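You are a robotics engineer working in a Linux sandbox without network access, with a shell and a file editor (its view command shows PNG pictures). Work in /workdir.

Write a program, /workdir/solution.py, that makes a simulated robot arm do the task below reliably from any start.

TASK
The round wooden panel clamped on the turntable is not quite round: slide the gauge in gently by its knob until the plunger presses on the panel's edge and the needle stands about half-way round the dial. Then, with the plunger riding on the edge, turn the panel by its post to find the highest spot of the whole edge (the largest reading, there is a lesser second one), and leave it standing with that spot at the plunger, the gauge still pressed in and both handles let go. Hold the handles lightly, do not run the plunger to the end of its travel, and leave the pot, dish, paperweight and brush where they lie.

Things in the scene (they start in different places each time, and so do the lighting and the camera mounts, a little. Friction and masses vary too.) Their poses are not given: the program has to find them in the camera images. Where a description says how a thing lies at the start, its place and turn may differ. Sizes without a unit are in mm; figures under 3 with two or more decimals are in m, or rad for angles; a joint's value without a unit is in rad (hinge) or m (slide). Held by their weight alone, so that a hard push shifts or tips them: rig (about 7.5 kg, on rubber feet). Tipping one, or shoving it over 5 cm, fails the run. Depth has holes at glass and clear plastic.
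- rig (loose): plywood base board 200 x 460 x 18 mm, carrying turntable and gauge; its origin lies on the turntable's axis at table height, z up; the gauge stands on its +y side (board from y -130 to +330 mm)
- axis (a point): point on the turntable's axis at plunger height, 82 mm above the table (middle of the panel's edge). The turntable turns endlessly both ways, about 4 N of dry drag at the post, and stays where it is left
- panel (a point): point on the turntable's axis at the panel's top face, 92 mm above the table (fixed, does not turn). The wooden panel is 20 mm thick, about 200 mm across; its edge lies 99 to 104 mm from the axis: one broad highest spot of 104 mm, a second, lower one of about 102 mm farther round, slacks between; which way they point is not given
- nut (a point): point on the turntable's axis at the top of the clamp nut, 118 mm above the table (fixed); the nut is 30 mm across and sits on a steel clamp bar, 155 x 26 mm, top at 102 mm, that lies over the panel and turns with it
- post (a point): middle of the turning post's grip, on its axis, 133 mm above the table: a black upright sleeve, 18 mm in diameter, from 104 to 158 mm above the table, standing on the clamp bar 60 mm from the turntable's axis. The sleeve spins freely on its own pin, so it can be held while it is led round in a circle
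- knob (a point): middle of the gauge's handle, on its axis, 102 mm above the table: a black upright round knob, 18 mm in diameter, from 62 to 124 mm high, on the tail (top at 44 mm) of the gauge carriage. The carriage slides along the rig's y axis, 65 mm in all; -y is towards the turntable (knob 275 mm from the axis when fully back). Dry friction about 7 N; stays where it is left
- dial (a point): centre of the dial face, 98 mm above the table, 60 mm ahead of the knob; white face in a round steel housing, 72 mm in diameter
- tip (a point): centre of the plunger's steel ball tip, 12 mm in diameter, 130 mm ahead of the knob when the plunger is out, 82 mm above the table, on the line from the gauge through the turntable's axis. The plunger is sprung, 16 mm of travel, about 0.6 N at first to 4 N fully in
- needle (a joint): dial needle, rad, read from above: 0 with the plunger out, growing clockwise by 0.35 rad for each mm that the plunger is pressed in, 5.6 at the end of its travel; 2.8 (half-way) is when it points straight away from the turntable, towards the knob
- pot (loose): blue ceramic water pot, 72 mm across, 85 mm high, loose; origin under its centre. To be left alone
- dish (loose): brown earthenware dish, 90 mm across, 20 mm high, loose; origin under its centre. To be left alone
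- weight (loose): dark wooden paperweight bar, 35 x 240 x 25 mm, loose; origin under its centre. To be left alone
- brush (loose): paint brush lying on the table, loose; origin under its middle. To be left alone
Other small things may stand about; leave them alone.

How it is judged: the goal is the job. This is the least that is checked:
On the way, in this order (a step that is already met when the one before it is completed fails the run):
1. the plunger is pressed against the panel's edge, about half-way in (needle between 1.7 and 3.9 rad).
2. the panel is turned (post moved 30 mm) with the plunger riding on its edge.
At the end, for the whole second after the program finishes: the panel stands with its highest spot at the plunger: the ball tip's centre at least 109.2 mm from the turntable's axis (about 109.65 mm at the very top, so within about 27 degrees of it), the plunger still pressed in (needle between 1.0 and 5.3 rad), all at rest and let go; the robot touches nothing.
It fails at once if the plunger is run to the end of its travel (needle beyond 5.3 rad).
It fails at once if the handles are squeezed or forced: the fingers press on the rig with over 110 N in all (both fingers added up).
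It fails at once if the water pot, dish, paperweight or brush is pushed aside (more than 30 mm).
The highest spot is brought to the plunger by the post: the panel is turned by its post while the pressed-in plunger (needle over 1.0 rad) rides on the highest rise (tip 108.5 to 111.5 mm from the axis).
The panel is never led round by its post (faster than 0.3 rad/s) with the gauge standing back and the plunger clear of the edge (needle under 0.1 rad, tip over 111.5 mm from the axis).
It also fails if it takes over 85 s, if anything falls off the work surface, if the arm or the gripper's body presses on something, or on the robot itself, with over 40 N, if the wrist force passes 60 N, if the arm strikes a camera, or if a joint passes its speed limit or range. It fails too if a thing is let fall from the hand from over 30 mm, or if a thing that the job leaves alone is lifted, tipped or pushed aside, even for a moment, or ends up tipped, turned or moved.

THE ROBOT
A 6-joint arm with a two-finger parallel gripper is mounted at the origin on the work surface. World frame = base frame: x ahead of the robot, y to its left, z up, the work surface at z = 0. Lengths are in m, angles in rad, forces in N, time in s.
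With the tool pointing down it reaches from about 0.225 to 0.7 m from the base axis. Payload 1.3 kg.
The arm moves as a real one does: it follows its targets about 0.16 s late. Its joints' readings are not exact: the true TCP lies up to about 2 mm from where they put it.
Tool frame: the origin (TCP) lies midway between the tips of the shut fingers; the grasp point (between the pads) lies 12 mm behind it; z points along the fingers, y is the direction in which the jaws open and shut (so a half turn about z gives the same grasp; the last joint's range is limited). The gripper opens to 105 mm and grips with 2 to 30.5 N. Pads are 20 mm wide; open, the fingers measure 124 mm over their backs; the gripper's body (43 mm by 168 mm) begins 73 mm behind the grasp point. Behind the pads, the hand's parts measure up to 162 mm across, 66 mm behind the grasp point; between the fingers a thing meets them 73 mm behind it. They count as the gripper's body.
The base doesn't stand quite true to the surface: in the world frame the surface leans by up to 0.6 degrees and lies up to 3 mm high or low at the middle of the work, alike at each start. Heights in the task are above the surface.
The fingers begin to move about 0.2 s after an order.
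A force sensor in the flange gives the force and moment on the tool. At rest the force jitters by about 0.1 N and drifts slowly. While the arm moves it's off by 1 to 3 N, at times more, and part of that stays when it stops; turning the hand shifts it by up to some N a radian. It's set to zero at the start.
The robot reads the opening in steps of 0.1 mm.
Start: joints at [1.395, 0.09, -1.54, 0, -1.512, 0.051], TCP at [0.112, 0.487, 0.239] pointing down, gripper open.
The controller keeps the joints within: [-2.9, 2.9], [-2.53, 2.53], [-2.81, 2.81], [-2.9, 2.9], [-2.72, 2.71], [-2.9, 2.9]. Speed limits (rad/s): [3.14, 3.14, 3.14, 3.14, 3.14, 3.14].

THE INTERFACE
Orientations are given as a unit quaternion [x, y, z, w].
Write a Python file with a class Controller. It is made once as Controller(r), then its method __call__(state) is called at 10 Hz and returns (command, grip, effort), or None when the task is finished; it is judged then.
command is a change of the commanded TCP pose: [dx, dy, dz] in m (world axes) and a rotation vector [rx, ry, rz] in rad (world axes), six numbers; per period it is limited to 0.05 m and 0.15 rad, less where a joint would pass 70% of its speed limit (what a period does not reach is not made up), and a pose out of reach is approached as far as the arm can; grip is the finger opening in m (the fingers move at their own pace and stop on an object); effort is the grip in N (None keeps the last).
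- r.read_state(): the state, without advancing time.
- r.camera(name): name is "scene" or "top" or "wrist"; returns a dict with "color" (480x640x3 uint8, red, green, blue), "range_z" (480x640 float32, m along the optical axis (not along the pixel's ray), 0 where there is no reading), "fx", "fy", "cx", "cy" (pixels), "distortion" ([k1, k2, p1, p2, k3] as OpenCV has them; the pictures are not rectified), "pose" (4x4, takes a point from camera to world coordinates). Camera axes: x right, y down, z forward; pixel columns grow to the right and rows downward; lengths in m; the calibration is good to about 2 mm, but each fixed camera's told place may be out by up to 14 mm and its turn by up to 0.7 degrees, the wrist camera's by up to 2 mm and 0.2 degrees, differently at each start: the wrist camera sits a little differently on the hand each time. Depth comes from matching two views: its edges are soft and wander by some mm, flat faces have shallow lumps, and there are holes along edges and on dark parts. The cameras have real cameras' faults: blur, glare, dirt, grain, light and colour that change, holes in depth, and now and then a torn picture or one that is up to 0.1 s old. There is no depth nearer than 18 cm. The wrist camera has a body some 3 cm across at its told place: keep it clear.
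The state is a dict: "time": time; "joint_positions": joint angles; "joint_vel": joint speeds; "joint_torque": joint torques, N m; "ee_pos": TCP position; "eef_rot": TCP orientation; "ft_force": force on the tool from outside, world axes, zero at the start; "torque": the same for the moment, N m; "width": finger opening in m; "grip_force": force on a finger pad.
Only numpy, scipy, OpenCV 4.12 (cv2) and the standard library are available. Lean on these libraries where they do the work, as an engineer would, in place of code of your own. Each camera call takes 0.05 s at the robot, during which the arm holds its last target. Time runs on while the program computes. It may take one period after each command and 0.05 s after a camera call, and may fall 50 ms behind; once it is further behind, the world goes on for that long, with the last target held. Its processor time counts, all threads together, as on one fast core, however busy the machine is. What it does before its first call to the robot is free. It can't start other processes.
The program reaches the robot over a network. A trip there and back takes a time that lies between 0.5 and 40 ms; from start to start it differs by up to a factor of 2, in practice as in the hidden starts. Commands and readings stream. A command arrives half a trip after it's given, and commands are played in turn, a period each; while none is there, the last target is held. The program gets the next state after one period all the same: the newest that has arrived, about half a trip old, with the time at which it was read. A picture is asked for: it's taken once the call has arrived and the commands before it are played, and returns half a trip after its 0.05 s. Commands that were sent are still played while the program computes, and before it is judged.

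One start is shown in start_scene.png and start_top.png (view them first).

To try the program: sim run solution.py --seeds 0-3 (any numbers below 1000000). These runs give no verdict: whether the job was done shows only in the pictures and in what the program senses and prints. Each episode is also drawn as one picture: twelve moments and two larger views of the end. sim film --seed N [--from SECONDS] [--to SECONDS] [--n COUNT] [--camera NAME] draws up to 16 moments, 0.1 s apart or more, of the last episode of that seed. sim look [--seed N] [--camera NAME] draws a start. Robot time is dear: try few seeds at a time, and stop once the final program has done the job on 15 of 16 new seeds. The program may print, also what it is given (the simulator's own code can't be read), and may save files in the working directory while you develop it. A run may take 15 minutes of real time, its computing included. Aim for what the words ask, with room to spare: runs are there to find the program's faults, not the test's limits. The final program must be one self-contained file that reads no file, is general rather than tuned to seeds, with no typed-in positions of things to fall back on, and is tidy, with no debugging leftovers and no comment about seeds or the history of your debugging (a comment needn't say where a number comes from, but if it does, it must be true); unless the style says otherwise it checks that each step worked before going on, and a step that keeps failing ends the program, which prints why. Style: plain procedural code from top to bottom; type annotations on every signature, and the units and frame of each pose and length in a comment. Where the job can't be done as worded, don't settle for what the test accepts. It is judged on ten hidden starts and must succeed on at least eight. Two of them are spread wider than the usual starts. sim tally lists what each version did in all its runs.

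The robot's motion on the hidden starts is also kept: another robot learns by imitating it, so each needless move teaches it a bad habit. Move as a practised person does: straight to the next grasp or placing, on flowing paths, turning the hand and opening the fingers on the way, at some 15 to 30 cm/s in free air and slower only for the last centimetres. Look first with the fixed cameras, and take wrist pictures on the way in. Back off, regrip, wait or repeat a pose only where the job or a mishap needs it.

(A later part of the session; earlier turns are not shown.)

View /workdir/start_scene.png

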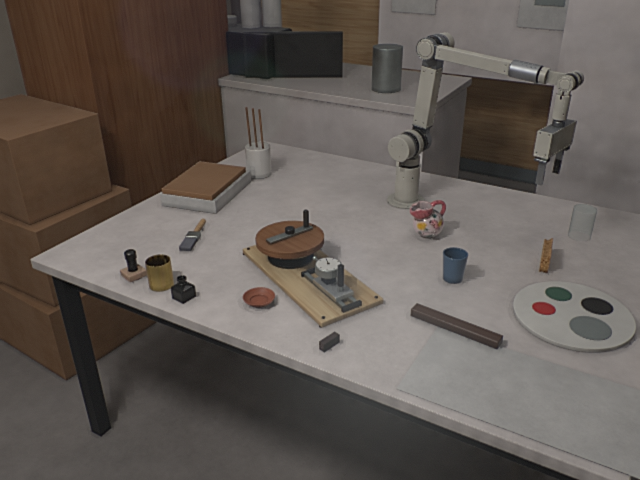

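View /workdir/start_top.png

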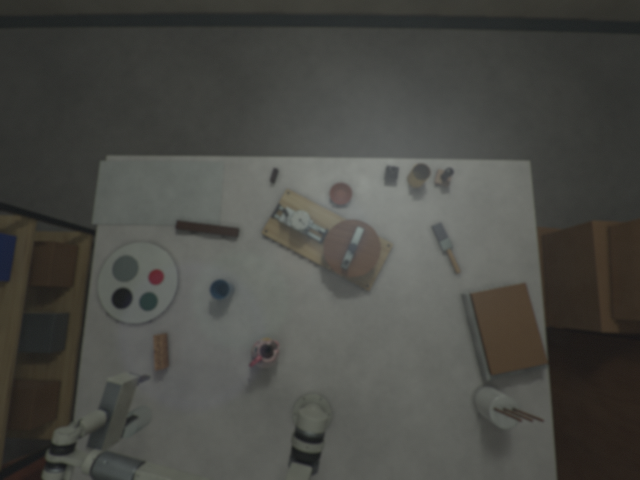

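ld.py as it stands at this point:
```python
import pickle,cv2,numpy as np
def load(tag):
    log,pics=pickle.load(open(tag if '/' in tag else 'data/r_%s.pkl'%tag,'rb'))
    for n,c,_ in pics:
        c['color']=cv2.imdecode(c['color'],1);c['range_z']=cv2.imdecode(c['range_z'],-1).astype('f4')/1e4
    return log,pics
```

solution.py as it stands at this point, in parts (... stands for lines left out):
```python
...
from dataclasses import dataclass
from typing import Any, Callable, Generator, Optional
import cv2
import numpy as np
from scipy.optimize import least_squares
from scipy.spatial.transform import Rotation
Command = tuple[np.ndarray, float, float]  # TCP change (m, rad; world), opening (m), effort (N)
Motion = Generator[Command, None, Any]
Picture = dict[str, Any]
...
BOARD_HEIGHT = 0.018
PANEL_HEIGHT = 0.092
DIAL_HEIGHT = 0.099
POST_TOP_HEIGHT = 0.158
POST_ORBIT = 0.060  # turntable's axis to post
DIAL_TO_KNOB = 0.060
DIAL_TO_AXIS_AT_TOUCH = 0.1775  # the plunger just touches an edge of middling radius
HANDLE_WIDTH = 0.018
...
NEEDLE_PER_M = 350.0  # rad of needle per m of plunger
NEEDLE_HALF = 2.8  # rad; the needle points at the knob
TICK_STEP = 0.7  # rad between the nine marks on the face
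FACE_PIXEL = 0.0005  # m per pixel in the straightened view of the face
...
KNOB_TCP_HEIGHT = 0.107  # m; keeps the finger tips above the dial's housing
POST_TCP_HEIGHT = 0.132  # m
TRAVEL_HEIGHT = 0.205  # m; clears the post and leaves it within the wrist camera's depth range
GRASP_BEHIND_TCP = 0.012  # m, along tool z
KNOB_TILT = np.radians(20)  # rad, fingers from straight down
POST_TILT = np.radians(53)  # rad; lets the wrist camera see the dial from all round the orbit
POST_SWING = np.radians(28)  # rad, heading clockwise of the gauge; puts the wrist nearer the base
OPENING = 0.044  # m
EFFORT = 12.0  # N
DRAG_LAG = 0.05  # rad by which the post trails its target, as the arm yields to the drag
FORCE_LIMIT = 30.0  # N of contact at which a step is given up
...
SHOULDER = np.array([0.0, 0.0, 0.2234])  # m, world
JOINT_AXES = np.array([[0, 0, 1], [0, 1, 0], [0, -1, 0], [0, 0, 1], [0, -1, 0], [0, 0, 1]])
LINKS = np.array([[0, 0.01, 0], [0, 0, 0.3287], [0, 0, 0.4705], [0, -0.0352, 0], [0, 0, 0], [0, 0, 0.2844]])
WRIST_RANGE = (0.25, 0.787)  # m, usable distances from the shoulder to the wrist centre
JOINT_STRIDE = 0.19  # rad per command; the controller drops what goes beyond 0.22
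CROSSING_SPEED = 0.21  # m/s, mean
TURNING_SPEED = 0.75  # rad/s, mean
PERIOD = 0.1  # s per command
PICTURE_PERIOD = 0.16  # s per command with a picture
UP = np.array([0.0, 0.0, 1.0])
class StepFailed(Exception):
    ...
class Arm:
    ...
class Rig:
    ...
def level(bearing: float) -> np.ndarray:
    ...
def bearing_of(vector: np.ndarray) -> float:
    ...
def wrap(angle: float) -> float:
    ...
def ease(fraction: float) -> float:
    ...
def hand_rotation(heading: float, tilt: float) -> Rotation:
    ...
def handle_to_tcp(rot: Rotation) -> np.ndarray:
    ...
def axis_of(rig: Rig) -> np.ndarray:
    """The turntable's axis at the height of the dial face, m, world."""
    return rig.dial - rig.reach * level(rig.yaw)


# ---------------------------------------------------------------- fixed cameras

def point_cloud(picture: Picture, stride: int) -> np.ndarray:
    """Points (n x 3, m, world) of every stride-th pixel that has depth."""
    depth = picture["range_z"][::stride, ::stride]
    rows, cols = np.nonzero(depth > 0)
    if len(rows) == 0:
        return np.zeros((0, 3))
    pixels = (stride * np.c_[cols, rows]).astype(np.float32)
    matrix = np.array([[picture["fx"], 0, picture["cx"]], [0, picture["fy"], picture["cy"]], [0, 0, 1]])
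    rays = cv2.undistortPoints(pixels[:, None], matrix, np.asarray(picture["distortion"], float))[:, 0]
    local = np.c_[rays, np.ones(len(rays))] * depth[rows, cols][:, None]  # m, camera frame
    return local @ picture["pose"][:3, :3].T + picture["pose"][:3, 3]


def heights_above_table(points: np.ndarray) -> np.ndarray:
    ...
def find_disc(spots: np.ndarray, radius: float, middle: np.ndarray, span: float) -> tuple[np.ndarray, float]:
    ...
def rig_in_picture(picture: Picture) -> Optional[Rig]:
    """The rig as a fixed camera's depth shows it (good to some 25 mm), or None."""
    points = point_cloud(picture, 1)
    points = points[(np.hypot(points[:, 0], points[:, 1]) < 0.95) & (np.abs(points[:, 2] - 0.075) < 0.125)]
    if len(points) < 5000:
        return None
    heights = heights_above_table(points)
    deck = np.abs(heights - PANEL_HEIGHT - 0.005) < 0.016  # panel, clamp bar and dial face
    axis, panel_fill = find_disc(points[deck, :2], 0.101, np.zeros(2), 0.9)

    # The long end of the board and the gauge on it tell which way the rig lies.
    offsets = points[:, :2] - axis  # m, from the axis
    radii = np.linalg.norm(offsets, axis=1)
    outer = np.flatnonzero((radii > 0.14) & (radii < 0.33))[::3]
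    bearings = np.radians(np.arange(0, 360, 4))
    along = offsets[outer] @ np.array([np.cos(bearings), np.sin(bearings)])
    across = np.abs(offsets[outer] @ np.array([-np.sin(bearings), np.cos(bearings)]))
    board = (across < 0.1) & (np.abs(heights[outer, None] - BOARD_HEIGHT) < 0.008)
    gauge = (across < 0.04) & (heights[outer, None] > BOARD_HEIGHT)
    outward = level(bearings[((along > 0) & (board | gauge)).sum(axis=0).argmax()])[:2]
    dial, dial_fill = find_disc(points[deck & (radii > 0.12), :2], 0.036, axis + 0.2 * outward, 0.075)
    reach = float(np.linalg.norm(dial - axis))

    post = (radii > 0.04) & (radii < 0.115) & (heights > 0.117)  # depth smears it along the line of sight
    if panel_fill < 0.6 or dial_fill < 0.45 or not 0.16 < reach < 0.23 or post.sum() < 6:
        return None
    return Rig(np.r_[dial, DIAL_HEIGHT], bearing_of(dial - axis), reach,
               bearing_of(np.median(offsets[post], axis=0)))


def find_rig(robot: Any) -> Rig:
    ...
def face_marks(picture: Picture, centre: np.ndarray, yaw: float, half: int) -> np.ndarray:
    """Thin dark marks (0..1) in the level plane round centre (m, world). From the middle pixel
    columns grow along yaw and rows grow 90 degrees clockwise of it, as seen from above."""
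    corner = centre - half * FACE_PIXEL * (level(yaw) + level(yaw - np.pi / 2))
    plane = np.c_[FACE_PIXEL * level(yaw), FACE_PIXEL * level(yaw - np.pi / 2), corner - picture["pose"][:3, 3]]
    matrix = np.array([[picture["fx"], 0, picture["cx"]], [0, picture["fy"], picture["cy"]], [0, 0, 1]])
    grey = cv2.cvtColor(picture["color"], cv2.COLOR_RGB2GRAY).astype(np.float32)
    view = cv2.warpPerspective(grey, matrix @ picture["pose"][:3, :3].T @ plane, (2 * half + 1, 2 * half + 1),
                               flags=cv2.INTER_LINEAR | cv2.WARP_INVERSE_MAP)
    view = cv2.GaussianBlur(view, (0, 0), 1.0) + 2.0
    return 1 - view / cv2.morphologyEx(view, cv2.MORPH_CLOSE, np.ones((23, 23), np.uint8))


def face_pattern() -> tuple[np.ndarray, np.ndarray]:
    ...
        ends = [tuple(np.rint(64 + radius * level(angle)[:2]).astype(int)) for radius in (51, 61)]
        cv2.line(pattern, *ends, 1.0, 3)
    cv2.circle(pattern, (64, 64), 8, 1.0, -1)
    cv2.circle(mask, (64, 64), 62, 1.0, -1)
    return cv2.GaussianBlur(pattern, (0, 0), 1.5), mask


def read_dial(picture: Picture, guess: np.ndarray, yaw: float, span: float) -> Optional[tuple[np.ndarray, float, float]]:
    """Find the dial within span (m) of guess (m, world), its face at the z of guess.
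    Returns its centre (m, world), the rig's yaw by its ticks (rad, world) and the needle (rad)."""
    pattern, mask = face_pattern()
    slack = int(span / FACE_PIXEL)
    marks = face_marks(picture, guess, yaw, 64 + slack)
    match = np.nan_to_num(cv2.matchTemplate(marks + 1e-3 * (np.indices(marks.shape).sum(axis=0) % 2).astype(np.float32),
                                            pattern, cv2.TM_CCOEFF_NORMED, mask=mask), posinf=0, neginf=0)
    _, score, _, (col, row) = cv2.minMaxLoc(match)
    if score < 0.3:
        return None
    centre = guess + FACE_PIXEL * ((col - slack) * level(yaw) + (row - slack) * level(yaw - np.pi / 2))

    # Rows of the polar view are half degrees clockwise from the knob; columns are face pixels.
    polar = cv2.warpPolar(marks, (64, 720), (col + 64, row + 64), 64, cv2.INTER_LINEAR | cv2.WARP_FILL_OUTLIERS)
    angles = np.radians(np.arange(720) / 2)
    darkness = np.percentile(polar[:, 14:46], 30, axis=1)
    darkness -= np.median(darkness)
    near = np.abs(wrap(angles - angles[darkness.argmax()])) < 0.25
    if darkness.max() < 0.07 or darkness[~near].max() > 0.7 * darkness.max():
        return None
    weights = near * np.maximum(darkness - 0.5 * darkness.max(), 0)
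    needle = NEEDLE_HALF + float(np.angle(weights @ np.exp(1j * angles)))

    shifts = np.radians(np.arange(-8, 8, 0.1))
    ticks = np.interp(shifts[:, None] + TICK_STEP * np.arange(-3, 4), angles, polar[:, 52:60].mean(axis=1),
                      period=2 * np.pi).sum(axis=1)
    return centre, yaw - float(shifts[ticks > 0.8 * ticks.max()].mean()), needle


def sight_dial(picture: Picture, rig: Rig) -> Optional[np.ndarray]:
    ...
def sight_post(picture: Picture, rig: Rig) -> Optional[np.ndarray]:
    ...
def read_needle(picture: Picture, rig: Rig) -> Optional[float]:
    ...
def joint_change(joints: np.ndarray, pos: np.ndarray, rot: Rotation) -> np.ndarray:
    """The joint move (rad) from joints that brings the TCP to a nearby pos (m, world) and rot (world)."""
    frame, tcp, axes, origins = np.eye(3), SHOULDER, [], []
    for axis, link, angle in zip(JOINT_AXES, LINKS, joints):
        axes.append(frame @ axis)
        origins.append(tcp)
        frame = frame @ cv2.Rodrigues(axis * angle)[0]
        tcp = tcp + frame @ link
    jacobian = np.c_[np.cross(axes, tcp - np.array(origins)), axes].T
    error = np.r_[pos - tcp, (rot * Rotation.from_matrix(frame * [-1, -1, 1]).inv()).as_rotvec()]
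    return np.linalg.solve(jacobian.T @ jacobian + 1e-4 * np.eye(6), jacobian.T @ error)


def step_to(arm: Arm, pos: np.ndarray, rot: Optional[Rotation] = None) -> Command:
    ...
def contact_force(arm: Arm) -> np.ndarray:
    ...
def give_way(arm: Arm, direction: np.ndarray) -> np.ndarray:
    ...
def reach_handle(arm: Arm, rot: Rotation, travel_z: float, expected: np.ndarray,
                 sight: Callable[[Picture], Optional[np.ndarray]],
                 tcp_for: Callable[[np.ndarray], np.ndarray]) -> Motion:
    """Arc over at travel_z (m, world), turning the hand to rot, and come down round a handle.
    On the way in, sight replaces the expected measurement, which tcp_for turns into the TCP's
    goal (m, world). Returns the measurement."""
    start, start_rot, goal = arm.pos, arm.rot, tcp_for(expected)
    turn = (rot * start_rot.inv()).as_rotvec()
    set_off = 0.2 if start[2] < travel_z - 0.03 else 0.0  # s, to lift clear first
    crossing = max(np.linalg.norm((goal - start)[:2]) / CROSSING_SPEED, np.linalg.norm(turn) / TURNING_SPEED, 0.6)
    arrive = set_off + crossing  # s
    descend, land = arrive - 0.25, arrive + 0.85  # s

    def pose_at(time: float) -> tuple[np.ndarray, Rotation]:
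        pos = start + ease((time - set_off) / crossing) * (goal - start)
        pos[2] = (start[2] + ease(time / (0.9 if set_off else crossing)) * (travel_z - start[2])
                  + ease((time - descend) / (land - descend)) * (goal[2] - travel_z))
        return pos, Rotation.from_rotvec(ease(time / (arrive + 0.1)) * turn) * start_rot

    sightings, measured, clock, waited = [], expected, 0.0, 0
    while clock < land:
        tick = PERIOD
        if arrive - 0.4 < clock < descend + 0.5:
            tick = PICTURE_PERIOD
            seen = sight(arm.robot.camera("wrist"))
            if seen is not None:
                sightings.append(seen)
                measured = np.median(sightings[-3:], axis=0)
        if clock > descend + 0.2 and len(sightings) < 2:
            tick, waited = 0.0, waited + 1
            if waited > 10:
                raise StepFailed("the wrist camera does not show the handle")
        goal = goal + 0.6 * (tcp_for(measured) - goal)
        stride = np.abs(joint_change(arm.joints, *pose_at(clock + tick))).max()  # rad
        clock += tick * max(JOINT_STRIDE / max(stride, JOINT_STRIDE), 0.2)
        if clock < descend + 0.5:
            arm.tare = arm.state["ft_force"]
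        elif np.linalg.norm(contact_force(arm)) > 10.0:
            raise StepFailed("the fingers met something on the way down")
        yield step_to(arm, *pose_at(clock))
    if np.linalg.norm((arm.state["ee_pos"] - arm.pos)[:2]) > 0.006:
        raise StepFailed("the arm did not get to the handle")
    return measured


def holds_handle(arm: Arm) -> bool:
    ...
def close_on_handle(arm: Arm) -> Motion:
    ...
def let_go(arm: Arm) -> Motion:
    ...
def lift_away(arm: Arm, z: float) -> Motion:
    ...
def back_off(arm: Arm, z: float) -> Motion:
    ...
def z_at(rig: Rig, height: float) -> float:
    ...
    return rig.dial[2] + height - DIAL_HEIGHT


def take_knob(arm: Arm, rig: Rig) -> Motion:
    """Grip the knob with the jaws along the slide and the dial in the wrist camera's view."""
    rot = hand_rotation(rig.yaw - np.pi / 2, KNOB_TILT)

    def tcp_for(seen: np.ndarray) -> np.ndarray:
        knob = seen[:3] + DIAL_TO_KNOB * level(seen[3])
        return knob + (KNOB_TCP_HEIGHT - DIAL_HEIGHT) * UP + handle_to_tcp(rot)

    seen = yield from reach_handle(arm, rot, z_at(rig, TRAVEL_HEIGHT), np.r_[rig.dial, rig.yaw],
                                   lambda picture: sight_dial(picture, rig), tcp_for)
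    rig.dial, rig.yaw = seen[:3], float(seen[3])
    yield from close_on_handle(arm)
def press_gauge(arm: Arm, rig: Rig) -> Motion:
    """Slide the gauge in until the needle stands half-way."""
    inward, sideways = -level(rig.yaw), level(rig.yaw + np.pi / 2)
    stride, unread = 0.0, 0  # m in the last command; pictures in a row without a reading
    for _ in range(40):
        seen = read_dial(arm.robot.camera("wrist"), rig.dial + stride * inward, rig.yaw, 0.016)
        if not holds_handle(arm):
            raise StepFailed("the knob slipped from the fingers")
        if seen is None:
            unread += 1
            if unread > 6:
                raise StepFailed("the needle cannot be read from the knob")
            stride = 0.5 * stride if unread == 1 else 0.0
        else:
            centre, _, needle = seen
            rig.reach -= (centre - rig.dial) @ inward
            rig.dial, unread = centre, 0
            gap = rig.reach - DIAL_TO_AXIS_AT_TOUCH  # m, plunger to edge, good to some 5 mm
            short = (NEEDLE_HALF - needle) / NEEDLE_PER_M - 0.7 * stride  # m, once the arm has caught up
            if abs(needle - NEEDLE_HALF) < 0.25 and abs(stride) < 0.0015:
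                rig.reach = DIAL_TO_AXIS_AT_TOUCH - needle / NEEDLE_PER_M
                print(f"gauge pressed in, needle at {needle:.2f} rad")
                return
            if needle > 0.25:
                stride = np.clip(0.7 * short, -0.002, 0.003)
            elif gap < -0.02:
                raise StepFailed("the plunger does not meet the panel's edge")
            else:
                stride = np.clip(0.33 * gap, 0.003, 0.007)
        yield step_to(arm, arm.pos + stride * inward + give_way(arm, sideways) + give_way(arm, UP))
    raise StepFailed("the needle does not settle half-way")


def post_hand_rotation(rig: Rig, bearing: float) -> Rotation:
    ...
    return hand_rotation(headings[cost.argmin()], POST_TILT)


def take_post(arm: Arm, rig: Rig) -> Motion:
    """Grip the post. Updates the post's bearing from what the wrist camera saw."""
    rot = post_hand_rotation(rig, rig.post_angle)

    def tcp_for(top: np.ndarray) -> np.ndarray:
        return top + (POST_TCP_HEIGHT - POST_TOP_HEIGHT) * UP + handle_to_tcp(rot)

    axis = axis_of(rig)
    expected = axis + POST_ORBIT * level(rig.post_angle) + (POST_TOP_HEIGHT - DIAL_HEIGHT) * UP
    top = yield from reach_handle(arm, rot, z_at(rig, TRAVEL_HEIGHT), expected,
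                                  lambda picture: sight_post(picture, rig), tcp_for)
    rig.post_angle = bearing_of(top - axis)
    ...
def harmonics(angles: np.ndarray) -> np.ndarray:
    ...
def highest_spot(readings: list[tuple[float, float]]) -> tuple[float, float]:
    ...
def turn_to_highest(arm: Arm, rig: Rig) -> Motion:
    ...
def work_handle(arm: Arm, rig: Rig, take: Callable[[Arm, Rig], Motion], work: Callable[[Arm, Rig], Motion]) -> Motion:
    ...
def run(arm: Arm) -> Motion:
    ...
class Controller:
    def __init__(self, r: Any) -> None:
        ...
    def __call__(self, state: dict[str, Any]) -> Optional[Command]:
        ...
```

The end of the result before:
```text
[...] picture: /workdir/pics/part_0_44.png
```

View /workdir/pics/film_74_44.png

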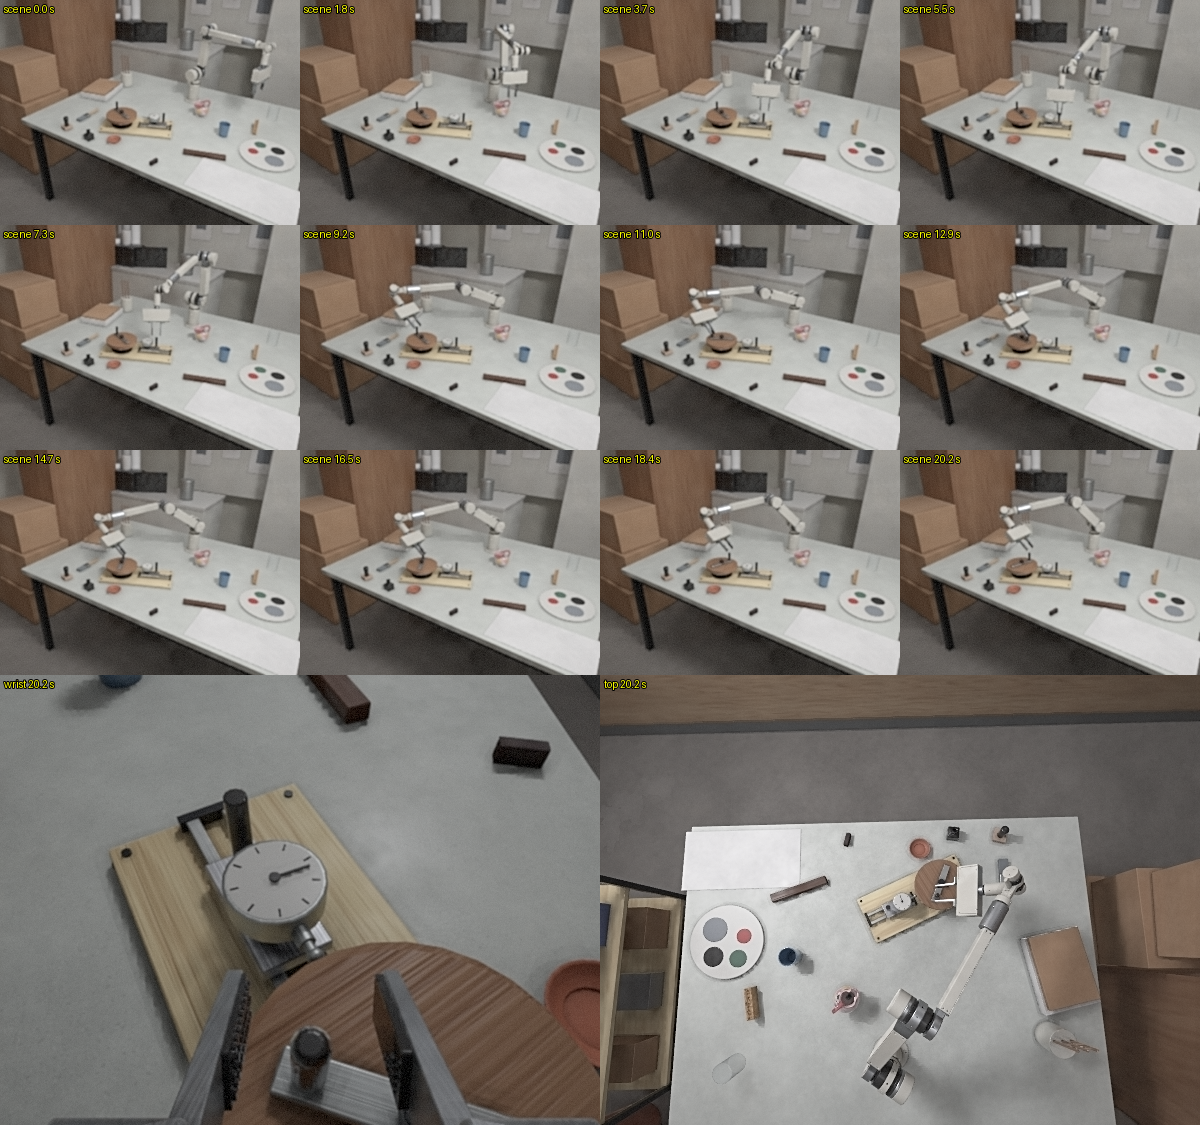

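```bash
cd /workdir; python3 - <<'E'
s=open('solution.py').read()
def rep(a,b):
    global s
    assert s.count(a)==1,a
    s=s.replace(a,b)
rep('''    match = np.nan_to_num(cv2.matchTemplate(marks + 1e-3 * (np.indices(marks.shape).sum(axis=0) % 2).astype(np.float32),
                                            pattern, cv2.TM_CCOEFF_NORMED, mask=mask), posinf=0, neginf=0)
''','''    marks[::2, ::2] += 0.01  # a faint texture keeps the normalised match defined in blank regions
    match = cv2.matchTemplate(marks, pattern, cv2.TM_CCOEFF_NORMED, mask=mask)
''')
rep('''def read_dial(picture: Picture, guess: np.ndarray, yaw: float, span: float) -> Optional[tuple[np.ndarray, float, float]]:''','''def read_dial(picture: Picture, guess: np.ndarray, yaw: float,
              span: float) -> Optional[tuple[np.ndarray, float, float]]:''')
m='''np.array([[picture["fx"], 0, picture["cx"]], [0, picture["fy"], picture["cy"]], [0, 0, 1]])'''
rep('''    matrix = %s
    rays = cv2.undistortPoints(pixels[:, None], matrix, np.asarray(picture["distortion"], float))[:, 0]'''%m,'''    rays = cv2.undistortPoints(pixels[:, None], camera_matrix(picture), np.asarray(picture["distortion"], float))[:, 0]''')
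rep('''    matrix = %s
'''%m,'''    homography = camera_matrix(picture) @ picture["pose"][:3, :3].T @ plane  # the wrist lens has no distortion
''')
rep('''matrix @ picture["pose"][:3, :3].T @ plane, (2''','''homography, (2''')
rep('''def point_cloud(''','''def camera_matrix(picture: Picture) -> np.ndarray:
    """The picture's intrinsic matrix, pixels."""
    return %s


def point_cloud('''%m)
rep('''    darkness = np.percentile''','''    # The needle is the one ray that is dark all the way from the hub to the ticks.
    darkness = np.percentile''')
rep('''    # Rows of the polar view''','''    # Rows of the polar view''')
rep('''    angles = np.radians(np.arange(720) / 2)
''','''    angles = np.radians(np.arange(720) / 2)

''')
rep('''    shifts = np.radians(np.arange(-8, 8, 0.1))
''','''    # How far the ticks stand from their expected places corrects the yaw.
    shifts = np.radians(np.arange(-8, 8, 0.1))
''')
rep('''Returns its centre (m, world), the rig's yaw by its ticks (rad, world) and the needle (rad)."""''','''Returns its centre (m, world), the rig's yaw (rad, world) and the needle (rad), or None."""''')
rep("(good to some 25 mm)","(good to some 25 mm, world)")
rep('''"""The rig as a fixed camera's depth shows it (good to some 25 mm, world), or None."""''','''"""The rig as a fixed camera's depth shows it, good to some 25 mm, or None."""''')
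rep('''    sightings, measured, clock, waited = [], expected, 0.0, 0
''','''    # The clock is time along the path, s. It runs slower where a joint would be too fast, and
    # stops above the handle until the wrist camera has seen it twice.
    sightings, measured, clock, waited = [], expected, 0.0, 0
''')
rep('''    def pose_at(time: float) -> tuple[np.ndarray, Rotation]:
''','''    def pose_at(time: float) -> tuple[np.ndarray, Rotation]:
        """TCP position (m, world) and orientation (world) at a time (s) along the path."""
''')
rep('''    def tcp_for(seen: np.ndarray) -> np.ndarray:
''','''    def tcp_for(seen: np.ndarray) -> np.ndarray:
        """TCP (m, world) for a dial centre (m, world) and yaw (rad, world)."""
''')
rep('''    def tcp_for(top: np.ndarray) -> np.ndarray:
''','''    def tcp_for(top: np.ndarray) -> np.ndarray:
        """TCP (m, world) for the middle of the post's top (m, world)."""
''')
rep('''    jacobian = np.c_[''','''    tool = Rotation.from_matrix(frame * [-1, -1, 1])  # half a turn from the last joint's frame
    jacobian = np.c_[''')
rep("(rot * Rotation.from_matrix(frame * [-1, -1, 1]).inv())","(rot * tool.inv())")
rep("good to some 5 mm","good to some 6 mm")
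open('solution.py','w').write(s)
E
awk 'length>120{print FILENAME": "FNR}' solution.py; python3 - <<'E'
import glob,numpy as np,solution as S,cv2
from ld import load
# margins of the dial reader on all logged turning pictures
o=cv2.minMaxLoc;sc=[]
def mm(m):
    r=o(m);sc.append((r[1],np.isfinite(m).all()));return r
S.cv2.minMaxLoc=mm
for f in sorted(glob.glob('data/r_*')+glob.glob('old/r_*')):
    log,pics=load(f);ph=lambda t:[l[3] for l in log if l[0]['time']<t][-1]
    T=[p for p in pics[1:] if 'turn_to' in ph(p[2]['time'])][:33]
    rig=S.rig_in_picture(pics[0][1]);rig.dial=rig.dial-.04*S.level(rig.yaw)
    sd=np.median([s for s in [S.sight_dial(p[1],rig) for p in T] if s is not None],0);sc.clear()
    n=[S.read_needle(p[1],S.Rig(sd[:3],sd[3],0,0)) for p in T];print(f,n.count(None),np.sort([s[0] for s in sc])[[0,1,16,-1]].round(2),all(s[1] for s in sc))
E
cat solution.py
```

```text
data/r_4038_558.pkl 0 [0.52 0.57 0.72 0.82] True
data/r_4145_569.pkl 0 [0.63 0.65 0.71 0.76] True
data/r_4153_697.pkl 0 [0.57 0.6  0.65 0.71] True
data/r_4184_529.pkl 0 [0.66 0.67 0.69 0.78] True
data/r_4197_655.pkl 0 [0.49 0.49 0.66 0.74] True
data/r_4293_458.pkl 0 [0.59 0.59 0.66 0.74] True
old/r_3790_704.pkl 0 [0.61 0.61 0.71 0.77] True
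old/r_3983_476.pkl 0 [0.55 0.55 0.71 0.78] True
old/r_4027_439.pkl 0 [0.62 0.62 0.71 0.76] True
old/r_4038_558.pkl 5 [0.51 0.51 0.69 0.82] True
old/r_4202_549.pkl 0 [0.61 0.63 0.7  0.76] True
old/r_4220_717.pkl 0 [0.64 0.64 0.69 0.81] True
"""Press the dial gauge against the panel's edge and turn the highest spot to the plunger.

Plan: find the rig with a fixed camera, slide the gauge in by its knob while the wrist camera
reads the needle, lead the post once round with the hand tilted so that the dial stays in view,
carry on to the largest reading, and let go.

Units are m, rad, N and s. Positions, directions and forces are in the world (base) frame
unless a comment says otherwise. A "height" is measured from the table top.
"""
from dataclasses import dataclass
from typing import Any, Callable, Generator, Optional

import cv2
import numpy as np
from scipy.optimize import least_squares
from scipy.spatial.transform import Rotation

Command = tuple[np.ndarray, float, float]  # TCP change (m, rad; world), opening (m), effort (N)
Motion = Generator[Command, None, Any]
Picture = dict[str, Any]

# The rig: heights above the table and level distances, m.
BOARD_HEIGHT = 0.018
PANEL_HEIGHT = 0.092
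DIAL_HEIGHT = 0.099
POST_TOP_HEIGHT = 0.158
POST_ORBIT = 0.060  # turntable's axis to post
DIAL_TO_KNOB = 0.060
DIAL_TO_AXIS_AT_TOUCH = 0.1775  # the plunger just touches an edge of middling radius
HANDLE_WIDTH = 0.018

# The dial.
NEEDLE_PER_M = 350.0  # rad of needle per m of plunger
NEEDLE_HALF = 2.8  # rad; the needle points at the knob
TICK_STEP = 0.7  # rad between the nine marks on the face
FACE_PIXEL = 0.0005  # m per pixel in the straightened view of the face

# The hand.
KNOB_TCP_HEIGHT = 0.107  # m; keeps the finger tips above the dial's housing
POST_TCP_HEIGHT = 0.132  # m
TRAVEL_HEIGHT = 0.205  # m; clears the post and leaves it within the wrist camera's depth range
GRASP_BEHIND_TCP = 0.012  # m, along tool z
KNOB_TILT = np.radians(20)  # rad, fingers from straight down
POST_TILT = np.radians(53)  # rad; lets the wrist camera see the dial from all round the orbit
POST_SWING = np.radians(28)  # rad, heading clockwise of the gauge; puts the wrist nearer the base
OPENING = 0.044  # m
EFFORT = 12.0  # N
DRAG_LAG = 0.05  # rad by which the post trails its target, as the arm yields to the drag
FORCE_LIMIT = 30.0  # N of contact at which a step is given up

# The arm at zero joint angles, fitted to its joint and TCP readings: each joint's axis, and the
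# offset (m) from it to the next joint or, for the last, to the TCP.
SHOULDER = np.array([0.0, 0.0, 0.2234])  # m, world
JOINT_AXES = np.array([[0, 0, 1], [0, 1, 0], [0, -1, 0], [0, 0, 1], [0, -1, 0], [0, 0, 1]])
LINKS = np.array([[0, 0.01, 0], [0, 0, 0.3287], [0, 0, 0.4705], [0, -0.0352, 0], [0, 0, 0], [0, 0, 0.2844]])
WRIST_RANGE = (0.25, 0.787)  # m, usable distances from the shoulder to the wrist centre
JOINT_STRIDE = 0.19  # rad per command; the controller drops what goes beyond 0.22

CROSSING_SPEED = 0.21  # m/s, mean
TURNING_SPEED = 0.75  # rad/s, mean
PERIOD = 0.1  # s per command
PICTURE_PERIOD = 0.16  # s per command with a picture
UP = np.array([0.0, 0.0, 1.0])


class StepFailed(Exception):
    """A step did not work; the message says why."""


@dataclass
class Arm:
    robot: Any
    state: dict[str, Any]
    pos: np.ndarray  # commanded TCP position, m, world
    rot: Rotation  # commanded TCP orientation, world
    joints: np.ndarray  # joint angles of the commanded pose, rad
    opening: float  # commanded finger opening, m
    tare: np.ndarray  # force reading without contact, N, world


@dataclass
class Rig:
    dial: np.ndarray  # centre of the dial face, m, world
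    yaw: float  # bearing from the axis to the gauge, rad, world
    reach: float  # level distance from the axis to the dial, m
    post_angle: float  # bearing from the axis to the post, rad, world


# ---------------------------------------------------------------- geometry

def level(bearing: float) -> np.ndarray:
    """Level unit vector (world) at a bearing in rad."""
    return np.array([np.cos(bearing), np.sin(bearing), 0.0])


def bearing_of(vector: np.ndarray) -> float:
    """Bearing (rad, world) of a vector's level part."""
    return float(np.arctan2(vector[1], vector[0]))


def wrap(angle: float) -> float:
    """The same angle within -pi..pi, rad."""
    return (angle + np.pi) % (2 * np.pi) - np.pi


def ease(fraction: float) -> float:
    """Smooth ramp from 0 to 1."""
    return float(1 - np.cos(np.pi * np.clip(fraction, 0, 1))) / 2


def hand_rotation(heading: float, tilt: float) -> Rotation:
    """Tool orientation (world): jaws level, fingers tilted from straight down towards heading."""
    return Rotation.from_euler("xyz", [np.pi, -tilt, heading])


def handle_to_tcp(rot: Rotation) -> np.ndarray:
    """Level offset (m, world) from a gripped upright handle to the TCP, for a tool orientation (world)."""
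    return GRASP_BEHIND_TCP * rot.apply(UP) * [1, 1, 0]


def axis_of(rig: Rig) -> np.ndarray:
    """The turntable's axis at the height of the dial face, m, world."""
    return rig.dial - rig.reach * level(rig.yaw)


# ---------------------------------------------------------------- fixed cameras

def camera_matrix(picture: Picture) -> np.ndarray:
    """The picture's intrinsic matrix, pixels."""
    return np.array([[picture["fx"], 0, picture["cx"]], [0, picture["fy"], picture["cy"]], [0, 0, 1]])


def point_cloud(picture: Picture, stride: int) -> np.ndarray:
    """Points (n x 3, m, world) of every stride-th pixel that has depth."""
    depth = picture["range_z"][::stride, ::stride]
    rows, cols = np.nonzero(depth > 0)
    if len(rows) == 0:
        return np.zeros((0, 3))
    pixels = (stride * np.c_[cols, rows]).astype(np.float32)
    rays = cv2.undistortPoints(pixels[:, None], camera_matrix(picture), np.asarray(picture["distortion"], float))[:, 0]
    local = np.c_[rays, np.ones(len(rays))] * depth[rows, cols][:, None]  # m, camera frame
    return local @ picture["pose"][:3, :3].T + picture["pose"][:3, 3]


def heights_above_table(points: np.ndarray) -> np.ndarray:
    """Height (m) of each point (m, world) over the plane that most of them lie in."""
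    basis = np.c_[points[:, :2], np.ones(len(points))]
    heights = points[:, 2] - np.median(points[:, 2])
    for tolerance in (0.02, 0.01, 0.006):  # m
        flat = np.flatnonzero(np.abs(heights) < tolerance)[::7]
        heights = points[:, 2] - basis @ np.linalg.lstsq(basis[flat], points[flat, 2], rcond=None)[0]
    return heights


def find_disc(spots: np.ndarray, radius: float, middle: np.ndarray, span: float) -> tuple[np.ndarray, float]:
    """Centre (xy, m, world) of the free-standing disc that the spots (xy, m, world) fill best,
    within span (m) of middle, and how well they fill it (0..1)."""
    cell = 0.005  # m
    edges = np.arange(-span, span + cell, cell)
    filled = np.histogram2d(*(spots - middle).T, bins=(edges, edges))[0] > 0
    filled = cv2.morphologyEx(filled.astype(np.float32), cv2.MORPH_CLOSE, np.ones((3, 3)))
    half = int((radius + 0.025) / cell)
    distance = cell * np.hypot(*np.mgrid[-half:half + 1, -half:half + 1])
    inside, around = distance < radius, (distance > radius + 0.008) & (distance < radius + 0.025)
    score = cv2.filter2D(filled, -1, inside / inside.sum() - around / around.sum(), borderType=cv2.BORDER_CONSTANT)
    best = np.argwhere(score > score.max() - 0.04).mean(axis=0)
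    return middle - span + cell * (best + 0.5), float(score.max())


def rig_in_picture(picture: Picture) -> Optional[Rig]:
    """The rig as a fixed camera's depth shows it, good to some 25 mm, or None."""
    points = point_cloud(picture, 1)
    points = points[(np.hypot(points[:, 0], points[:, 1]) < 0.95) & (np.abs(points[:, 2] - 0.075) < 0.125)]
    if len(points) < 5000:
        return None
    heights = heights_above_table(points)
    deck = np.abs(heights - PANEL_HEIGHT - 0.005) < 0.016  # panel, clamp bar and dial face
    axis, panel_fill = find_disc(points[deck, :2], 0.101, np.zeros(2), 0.9)

    # The long end of the board and the gauge on it tell which way the rig lies.
    offsets = points[:, :2] - axis  # m, from the axis
    radii = np.linalg.norm(offsets, axis=1)
    outer = np.flatnonzero((radii > 0.14) & (radii < 0.33))[::3]
    bearings = np.radians(np.arange(0, 360, 4))
    along = offsets[outer] @ np.array([np.cos(bearings), np.sin(bearings)])
    across = np.abs(offsets[outer] @ np.array([-np.sin(bearings), np.cos(bearings)]))
    board = (across < 0.1) & (np.abs(heights[outer, None] - BOARD_HEIGHT) < 0.008)
    gauge = (across < 0.04) & (heights[outer, None] > BOARD_HEIGHT)
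    outward = level(bearings[((along > 0) & (board | gauge)).sum(axis=0).argmax()])[:2]
    dial, dial_fill = find_disc(points[deck & (radii > 0.12), :2], 0.036, axis + 0.2 * outward, 0.075)
    reach = float(np.linalg.norm(dial - axis))

    post = (radii > 0.04) & (radii < 0.115) & (heights > 0.117)  # depth smears it along the line of sight
    if panel_fill < 0.6 or dial_fill < 0.45 or not 0.16 < reach < 0.23 or post.sum() < 6:
        return None
    return Rig(np.r_[dial, DIAL_HEIGHT], bearing_of(dial - axis), reach,
               bearing_of(np.median(offsets[post], axis=0)))


def find_rig(robot: Any) -> Rig:
    """Look for the rig with the fixed cameras."""
    for name in ("top", "top", "scene", "top", "scene"):
        rig = rig_in_picture(robot.camera(name))
        if rig is not None:
            return rig
    raise StepFailed("the fixed cameras do not show the panel, its post and the dial")


# ---------------------------------------------------------------- wrist camera

def face_marks(picture: Picture, centre: np.ndarray, yaw: float, half: int) -> np.ndarray:
    """Thin dark marks (0..1) in the level plane round centre (m, world). From the middle pixel
    columns grow along yaw and rows grow 90 degrees clockwise of it, as seen from above."""
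    corner = centre - half * FACE_PIXEL * (level(yaw) + level(yaw - np.pi / 2))
    plane = np.c_[FACE_PIXEL * level(yaw), FACE_PIXEL * level(yaw - np.pi / 2), corner - picture["pose"][:3, 3]]
    homography = camera_matrix(picture) @ picture["pose"][:3, :3].T @ plane  # the wrist lens has no distortion
    grey = cv2.cvtColor(picture["color"], cv2.COLOR_RGB2GRAY).astype(np.float32)
    view = cv2.warpPerspective(grey, homography, (2 * half + 1, 2 * half + 1),
                               flags=cv2.INTER_LINEAR | cv2.WARP_INVERSE_MAP)
    view = cv2.GaussianBlur(view, (0, 0), 1.0) + 2.0
    return 1 - view / cv2.morphologyEx(view, cv2.MORPH_CLOSE, np.ones((23, 23), np.uint8))


def face_pattern() -> tuple[np.ndarray, np.ndarray]:
    """The hub and ticks as face_marks shows them, and the mask of the face."""
    pattern, mask = np.zeros((2, 129, 129), np.float32)  # pixels of FACE_PIXEL
    for angle in TICK_STEP * np.arange(-4, 5):
        ends = [tuple(np.rint(64 + radius * level(angle)[:2]).astype(int)) for radius in (51, 61)]
        cv2.line(pattern, *ends, 1.0, 3)
    cv2.circle(pattern, (64, 64), 8, 1.0, -1)
    cv2.circle(mask, (64, 64), 62, 1.0, -1)
    return cv2.GaussianBlur(pattern, (0, 0), 1.5), mask


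def read_dial(picture: Picture, guess: np.ndarray, yaw: float,
              span: float) -> Optional[tuple[np.ndarray, float, float]]:
    """Find the dial within span (m) of guess (m, world), its face at the z of guess.
    Returns its centre (m, world), the rig's yaw (rad, world) and the needle (rad), or None."""
    pattern, mask = face_pattern()
    slack = int(span / FACE_PIXEL)
    marks = face_marks(picture, guess, yaw, 64 + slack)
    marks[::2, ::2] += 0.01  # a faint texture keeps the normalised match defined in blank regions
    match = cv2.matchTemplate(marks, pattern, cv2.TM_CCOEFF_NORMED, mask=mask)
    _, score, _, (col, row) = cv2.minMaxLoc(match)
    if score < 0.3:
        return None
    centre = guess + FACE_PIXEL * ((col - slack) * level(yaw) + (row - slack) * level(yaw - np.pi / 2))

    # Rows of the polar view are half degrees clockwise from the knob; columns are face pixels.
    polar = cv2.warpPolar(marks, (64, 720), (col + 64, row + 64), 64, cv2.INTER_LINEAR | cv2.WARP_FILL_OUTLIERS)
    angles = np.radians(np.arange(720) / 2)

    # The needle is the one ray that is dark all the way from the hub to the ticks.
    darkness = np.percentile(polar[:, 14:46], 30, axis=1)
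    darkness -= np.median(darkness)
    near = np.abs(wrap(angles - angles[darkness.argmax()])) < 0.25
    if darkness.max() < 0.07 or darkness[~near].max() > 0.7 * darkness.max():
        return None
    weights = near * np.maximum(darkness - 0.5 * darkness.max(), 0)
    needle = NEEDLE_HALF + float(np.angle(weights @ np.exp(1j * angles)))

    # How far the ticks stand from their expected places corrects the yaw.
    shifts = np.radians(np.arange(-8, 8, 0.1))
    ticks = np.interp(shifts[:, None] + TICK_STEP * np.arange(-3, 4), angles, polar[:, 52:60].mean(axis=1),
                      period=2 * np.pi).sum(axis=1)
    return centre, yaw - float(shifts[ticks > 0.8 * ticks.max()].mean()), needle


def sight_dial(picture: Picture, rig: Rig) -> Optional[np.ndarray]:
    """The dial's centre (m, world) and the rig's yaw (rad, world) as four numbers, or None."""
    points = point_cloud(picture, 4)
    zs = points[np.linalg.norm(points[:, :2] - rig.dial[:2], axis=1) < 0.075, 2]
    zs = np.r_[zs, zs + DIAL_HEIGHT - BOARD_HEIGHT]  # the board stands in where glare leaves the face no depth
    zs = zs[np.abs(zs - rig.dial[2]) < 0.012]
    if len(zs) < 60:
        return None
    seen = read_dial(picture, np.r_[rig.dial[:2], np.median(zs)], rig.yaw, 0.04)
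    return None if seen is None else np.r_[seen[0], seen[1]]


def sight_post(picture: Picture, rig: Rig) -> Optional[np.ndarray]:
    """The middle of the post's top (m, world), or None."""
    points = point_cloud(picture, 2)
    heights = points[:, 2] - rig.dial[2] + DIAL_HEIGHT
    radii = np.linalg.norm((points - axis_of(rig))[:, :2], axis=1)
    post = points[(np.abs(radii - POST_ORBIT) < 0.025) & (np.abs(heights - POST_TOP_HEIGHT) < 0.012)]
    if len(post) < 40:
        return None
    top = post[post[:, 2] > np.percentile(post[:, 2], 85) - 0.003]
    low, high = np.percentile(top, [4, 96], axis=0)
    if np.any(np.abs((high - low)[:2] - 0.015) > 0.005):  # partly hidden, or something else
        return None
    return (low + high) / 2


def read_needle(picture: Picture, rig: Rig) -> Optional[float]:
    """The needle (rad) of the standing gauge, or None."""
    seen = read_dial(picture, rig.dial, rig.yaw, 0.016)
    return None if seen is None else seen[2]
< truncated lines 312-337 >
...n change, arm.opening, EFFORT


def contact_force(arm: Arm) -> np.ndarray:
    """Force on the hand from what it touches, N, world. Gives up on a hard push."""
    force = arm.state["ft_force"] - arm.tare
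    if np.linalg.norm(force) > FORCE_LIMIT:
        raise StepFailed(f"the hand met a force of {np.linalg.norm(force):.0f} N")
    return force


def give_way(arm: Arm, direction: np.ndarray) -> np.ndarray:
    """A small shift (m, world) along a unit direction that eases the force along it."""
    force = float(contact_force(arm) @ direction)  # N
    return direction * np.clip(0.00014 * (force - np.clip(force, -1.5, 1.5)), -0.0015, 0.0015)


def reach_handle(arm: Arm, rot: Rotation, travel_z: float, expected: np.ndarray,
                 sight: Callable[[Picture], Optional[np.ndarray]],
                 tcp_for: Callable[[np.ndarray], np.ndarray]) -> Motion:
    """Arc over at travel_z (m, world), turning the hand to rot, and come down round a handle.
    On the way in, sight replaces the expected measurement, which tcp_for turns into the TCP's
    goal (m, world). Returns the measurement."""
    start, start_rot, goal = arm.pos, arm.rot, tcp_for(expected)
    turn = (rot * start_rot.inv()).as_rotvec()
    set_off = 0.2 if start[2] < travel_z - 0.03 else 0.0  # s, to lift clear first
    crossing = max(np.linalg.norm((goal - start)[:2]) / CROSSING_SPEED, np.linalg.norm(turn) / TURNING_SPEED, 0.6)
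    arrive = set_off + crossing  # s
    descend, land = arrive - 0.25, arrive + 0.85  # s

    def pose_at(time: float) -> tuple[np.ndarray, Rotation]:
        """TCP position (m, world) and orientation (world) at a time (s) along the path."""
        pos = start + ease((time - set_off) / crossing) * (goal - start)
        pos[2] = (start[2] + ease(time / (0.9 if set_off else crossing)) * (travel_z - start[2])
                  + ease((time - descend) / (land - descend)) * (goal[2] - travel_z))
        return pos, Rotation.from_rotvec(ease(time / (arrive + 0.1)) * turn) * start_rot

    # The clock is time along the path, s. It runs slower where a joint would be too fast, and
    # stops above the handle until the wrist camera has seen it twice.
    sightings, measured, clock, waited = [], expected, 0.0, 0
    while clock < land:
        tick = PERIOD
        if arrive - 0.4 < clock < descend + 0.5:
            tick = PICTURE_PERIOD
            seen = sight(arm.robot.camera("wrist"))
            if seen is not None:
                sightings.append(seen)
                measured = np.median(sightings[-3:], axis=0)
        if clock > descend + 0.2 and len(sightings) < 2:
            tick, waited = 0.0, waited + 1
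            if waited > 10:
                raise StepFailed("the wrist camera does not show the handle")
        goal = goal + 0.6 * (tcp_for(measured) - goal)
        stride = np.abs(joint_change(arm.joints, *pose_at(clock + tick))).max()  # rad
        clock += tick * max(JOINT_STRIDE / max(stride, JOINT_STRIDE), 0.2)
        if clock < descend + 0.5:
            arm.tare = arm.state["ft_force"]
        elif np.linalg.norm(contact_force(arm)) > 10.0:
            raise StepFailed("the fingers met something on the way down")
        yield step_to(arm, *pose_at(clock))
    if np.linalg.norm((arm.state["ee_pos"] - arm.pos)[:2]) > 0.006:
        raise StepFailed("the arm did not get to the handle")
    return measured


def holds_handle(arm: Arm) -> bool:
    """Whether the fingers stand a handle's width apart."""
    return abs(arm.state["width"] - HANDLE_WIDTH) < 0.004


def close_on_handle(arm: Arm) -> Motion:
    """Shut the fingers lightly, letting the hand centre itself between them."""
    arm.opening = 0.0
    free = []  # force readings before the fingers touch, N, world
    for _ in range(2):
        yield step_to(arm, arm.pos)
        free.append(arm.state["ft_force"])
    arm.tare = np.mean(free, axis=0)
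    for _ in range(10):
        yield step_to(arm, arm.pos + give_way(arm, arm.rot.apply([0, 1, 0])))
        if holds_handle(arm) and arm.state["grip_force"] > 0.5 * EFFORT:
            return
    raise StepFailed(f"the fingers shut to {1000 * arm.state['width']:.0f} mm, not on the handle")


def let_go(arm: Arm) -> Motion:
    """Take the load off the handle, so that the arm does not spring on, and open the fingers."""
    arm.opening = OPENING
    slack = np.r_[arm.state["ee_pos"][:2], arm.pos[2]]  # m, world
    for _ in range(10):
        yield step_to(arm, slack)
        if arm.state["width"] > HANDLE_WIDTH + 0.005:
            return
    raise StepFailed("the fingers do not open")


def lift_away(arm: Arm, z: float) -> Motion:
    """Rise straight to z (m, world)."""
    start = arm.pos
    for count in range(1, 8):
        yield step_to(arm, start + ease(count / 7) * max(z - start[2], 0.0) * UP)


def back_off(arm: Arm, z: float) -> Motion:
    """After a mishap: stop pushing, let go, rise to z (m, world), and take up the arm's real pose."""
    arm.opening = OPENING
    slack = np.array(arm.state["ee_pos"])  # m, world
    for _ in range(4):
        yield step_to(arm, slack)
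    yield from lift_away(arm, z)
    for _ in range(4):
        yield step_to(arm, arm.pos)
    arm.pos, arm.rot = np.array(arm.state["ee_pos"]), Rotation.from_quat(arm.state["eef_rot"])
    arm.joints = np.array(arm.state["joint_positions"])


# ---------------------------------------------------------------- the steps of the job

def z_at(rig: Rig, height: float) -> float:
    """World z (m) of a height (m) above the table at the rig."""
    return rig.dial[2] + height - DIAL_HEIGHT


def take_knob(arm: Arm, rig: Rig) -> Motion:
    """Grip the knob with the jaws along the slide and the dial in the wrist camera's view."""
    rot = hand_rotation(rig.yaw - np.pi / 2, KNOB_TILT)

    def tcp_for(seen: np.ndarray) -> np.ndarray:
        """TCP (m, world) for a dial centre (m, world) and yaw (rad, world)."""
        knob = seen[:3] + DIAL_TO_KNOB * level(seen[3])
        return knob + (KNOB_TCP_HEIGHT - DIAL_HEIGHT) * UP + handle_to_tcp(rot)

    seen = yield from reach_handle(arm, rot, z_at(rig, TRAVEL_HEIGHT), np.r_[rig.dial, rig.yaw],
                                   lambda picture: sight_dial(picture, rig), tcp_for)
    rig.dial, rig.yaw = seen[:3], float(seen[3])
    yield from close_on_handle(arm)


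def press_gauge(arm: Arm, rig: Rig) -> Motion:
    """Slide the gauge in until the needle stands half-way."""
    inward, sideways = -level(rig.yaw), level(rig.yaw + np.pi / 2)
    stride, unread = 0.0, 0  # m in the last command; pictures in a row without a reading
    for _ in range(40):
        seen = read_dial(arm.robot.camera("wrist"), rig.dial + stride * inward, rig.yaw, 0.016)
        if not holds_handle(arm):
            raise StepFailed("the knob slipped from the fingers")
        if seen is None:
            unread += 1
            if unread > 6:
                raise StepFailed("the needle cannot be read from the knob")
            stride = 0.5 * stride if unread == 1 else 0.0
        else:
            centre, _, needle = seen
            rig.reach -= (centre - rig.dial) @ inward
            rig.dial, unread = centre, 0
            gap = rig.reach - DIAL_TO_AXIS_AT_TOUCH  # m, plunger to edge, good to some 6 mm
            short = (NEEDLE_HALF - needle) / NEEDLE_PER_M - 0.7 * stride  # m, once the arm has caught up
            if abs(needle - NEEDLE_HALF) < 0.25 and abs(stride) < 0.0015:
                rig.reach = DIAL_TO_AXIS_AT_TOUCH - needle / NEEDLE_PER_M
                print(f"gauge pressed in, needle at {needle:.2f} rad")
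                return
            if needle > 0.25:
                stride = np.clip(0.7 * short, -0.002, 0.003)
            elif gap < -0.02:
                raise StepFailed("the plunger does not meet the panel's edge")
            else:
                stride = np.clip(0.33 * gap, 0.003, 0.007)
        yield step_to(arm, arm.pos + stride * inward + give_way(arm, sideways) + give_way(arm, UP))
    raise StepFailed("the needle does not settle half-way")


def post_hand_rotation(rig: Rig, bearing: float) -> Rotation:
    """Tool orientation (world) for holding the post at a bearing (rad, world): the dial in view,
    unless the arm would be too stretched or too folded and the hand has to swing round the post."""
    post = axis_of(rig) + POST_ORBIT * level(bearing) + (POST_TCP_HEIGHT - DIAL_HEIGHT) * UP
    swings = np.radians(np.arange(0, 70, 0.2))
    headings = rig.yaw - swings
    fingers = np.sin(POST_TILT) * np.c_[np.cos(headings), np.sin(headings), 0 * headings] - np.cos(POST_TILT) * UP
    stretch = np.linalg.norm(post - (LINKS[-1, 2] - GRASP_BEHIND_TCP) * fingers - SHOULDER, axis=1)  # m
    excess = np.maximum(WRIST_RANGE[0] - stretch, stretch - WRIST_RANGE[1])  # m, negative within range
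    cost = (swings - POST_SWING) ** 2 + 0.016 * np.exp(excess / 0.006)
    return hand_rotation(headings[cost.argmin()], POST_TILT)


def take_post(arm: Arm, rig: Rig) -> Motion:
    """Grip the post. Updates the post's bearing from what the wrist camera saw."""
    rot = post_hand_rotation(rig, rig.post_angle)

    def tcp_for(top: np.ndarray) -> np.ndarray:
        """TCP (m, world) for the middle of the post's top (m, world)."""
        return top + (POST_TCP_HEIGHT - POST_TOP_HEIGHT) * UP + handle_to_tcp(rot)

    axis = axis_of(rig)
    expected = axis + POST_ORBIT * level(rig.post_angle) + (POST_TOP_HEIGHT - DIAL_HEIGHT) * UP
    top = yield from reach_handle(arm, rot, z_at(rig, TRAVEL_HEIGHT), expected,
                                  lambda picture: sight_post(picture, rig), tcp_for)
    rig.post_angle = bearing_of(top - axis)
    yield from close_on_handle(arm)


def harmonics(angles: np.ndarray) -> np.ndarray:
    """A constant, six cosines and six sines, one row per angle (rad)."""
    phases = np.outer(angles, np.arange(1, 7))
    return np.c_[np.ones(len(angles)), np.cos(phases), np.sin(phases)]


def highest_spot(readings: list[tuple[float, float]]) -> tuple[float, float]:
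    """From (post bearing, needle) pairs over a whole turn, the post bearing (rad, world) with the
    largest reading, and that reading (rad)."""
    angles, needles = np.array(readings).reshape(-1, 2).T
    ordered = np.sort(angles % (2 * np.pi))
    gap = np.diff(ordered, append=ordered[0] + 2 * np.pi).max() if len(ordered) else 2 * np.pi  # rad
    if gap > np.radians(135):
        raise StepFailed("the needle could not be read along much of the edge")

    # A robust fit that also shuns curvature, so that it passes over stray and missing readings.
    basis = np.r_[harmonics(angles), np.diag(0.04 * np.r_[0, 1:7, 1:7] ** 2)]
    wanted = np.r_[needles, np.zeros(basis.shape[1])]
    fit = least_squares(lambda weights: basis @ weights - wanted, np.linalg.lstsq(basis, wanted, rcond=None)[0],
                        jac=lambda _: basis.copy(), loss="soft_l1", f_scale=0.04)
    grid = np.radians(np.arange(360))
    curve = harmonics(grid) @ fit.x
    if np.ptp(curve) < 0.7:
        raise StepFailed("the needle hardly moved while the panel turned")
    print(f"{len(angles)} readings round the edge, at most {np.degrees(gap):.0f} degrees apart: "
          f"{curve.min():.2f} to {curve.max():.2f} rad")
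    return float(grid[curve.argmax()]), float(curve.max())


def turn_to_highest(arm: Arm, rig: Rig) -> Motion:
    """Lead the post once round while reading the needle, then the short way to the largest reading."""
    angle = first = rig.post_angle  # commanded bearing of the post, rad, world
    centre = arm.pos - handle_to_tcp(arm.rot) - POST_ORBIT * level(angle)  # of the orbit, m, world
    readings, target, largest = [], np.inf, 0.0
    stride, checks = 0.0, []  # rad in the last command; needle readings at the target, rad
    for _ in range(90):
        needle = read_needle(arm.robot.camera("wrist"), rig)
        state = arm.robot.read_state()
        post = state["ee_pos"] - handle_to_tcp(Rotation.from_quat(state["eef_rot"]))
        rig.post_angle = angle + wrap(bearing_of(post - centre) - angle)
        if not holds_handle(arm):
            raise StepFailed("the post slipped from the fingers")
        if target == np.inf:
            if needle is not None:
                readings.append((rig.post_angle, needle))
            if rig.post_angle > first + 2 * np.pi - 0.4:
                peak, largest = highest_spot(readings)
                onward = wrap(peak - angle - 0.3) + 0.3  # rad; going on is a little easier than reversing
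                target = angle + onward + (DRAG_LAG if onward > -0.1 else -DRAG_LAG)
        elif abs(target - angle) < 0.002 and abs(stride) < 0.05:
            checks.append(needle)
            if needle is not None and needle > largest - 0.1:
                print(f"highest spot at the plunger, needle at {needle:.2f} rad")
                return
            if checks == [None] * 3:
                print("highest spot at the plunger by the readings to either side; the dial is out of view here")
                return
            if len(checks) > 5:
                raise StepFailed("the largest reading did not come back")

        left = target - angle  # rad
        wanted = np.sign(left) * min(0.2, abs(left), 0.28 * np.sqrt(abs(left)))
        stride += np.clip(wanted - stride, -0.08, 0.08)
        angle += stride
        centre = centre + give_way(arm, level(rig.post_angle)) + give_way(arm, UP)
        rot = post_hand_rotation(rig, angle)
        yield step_to(arm, centre + POST_ORBIT * level(angle) + handle_to_tcp(rot), rot)
    raise StepFailed("the panel does not follow the hand")


def work_handle(arm: Arm, rig: Rig, take: Callable[[Arm, Rig], Motion], work: Callable[[Arm, Rig], Motion]) -> Motion:
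    """Take a handle, work it and let go; after a mishap back off and try again, twice at most."""
    for tries_left in (2, 1, 0):
        try:
            yield from take(arm, rig)
            yield from work(arm, rig)
            yield from let_go(arm)
            return
        except StepFailed as failure:
            yield from back_off(arm, z_at(rig, TRAVEL_HEIGHT))
            if tries_left == 0:
                raise
            print(f"trying again: {failure}")


def run(arm: Arm) -> Motion:
    """The whole job."""
    try:
        rig = find_rig(arm.robot)
        yield from work_handle(arm, rig, take_knob, press_gauge)
        yield from work_handle(arm, rig, take_post, turn_to_highest)
        yield from lift_away(arm, z_at(rig, POST_TOP_HEIGHT + 0.025))
    except StepFailed as failure:
        print(f"stopped: {failure}")


class Controller:
    def __init__(self, r: Any) -> None:
        state = r.read_state()
        self.arm = Arm(r, state, np.array(state["ee_pos"]), Rotation.from_quat(state["eef_rot"]),
                       np.array(state["joint_positions"]), OPENING, np.zeros(3))
        self.job = run(self.arm)

    def __call__(self, state: dict[str, Any]) -> Optional[Command]:
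        self.arm.state = state
        return next(self.job, None)
```

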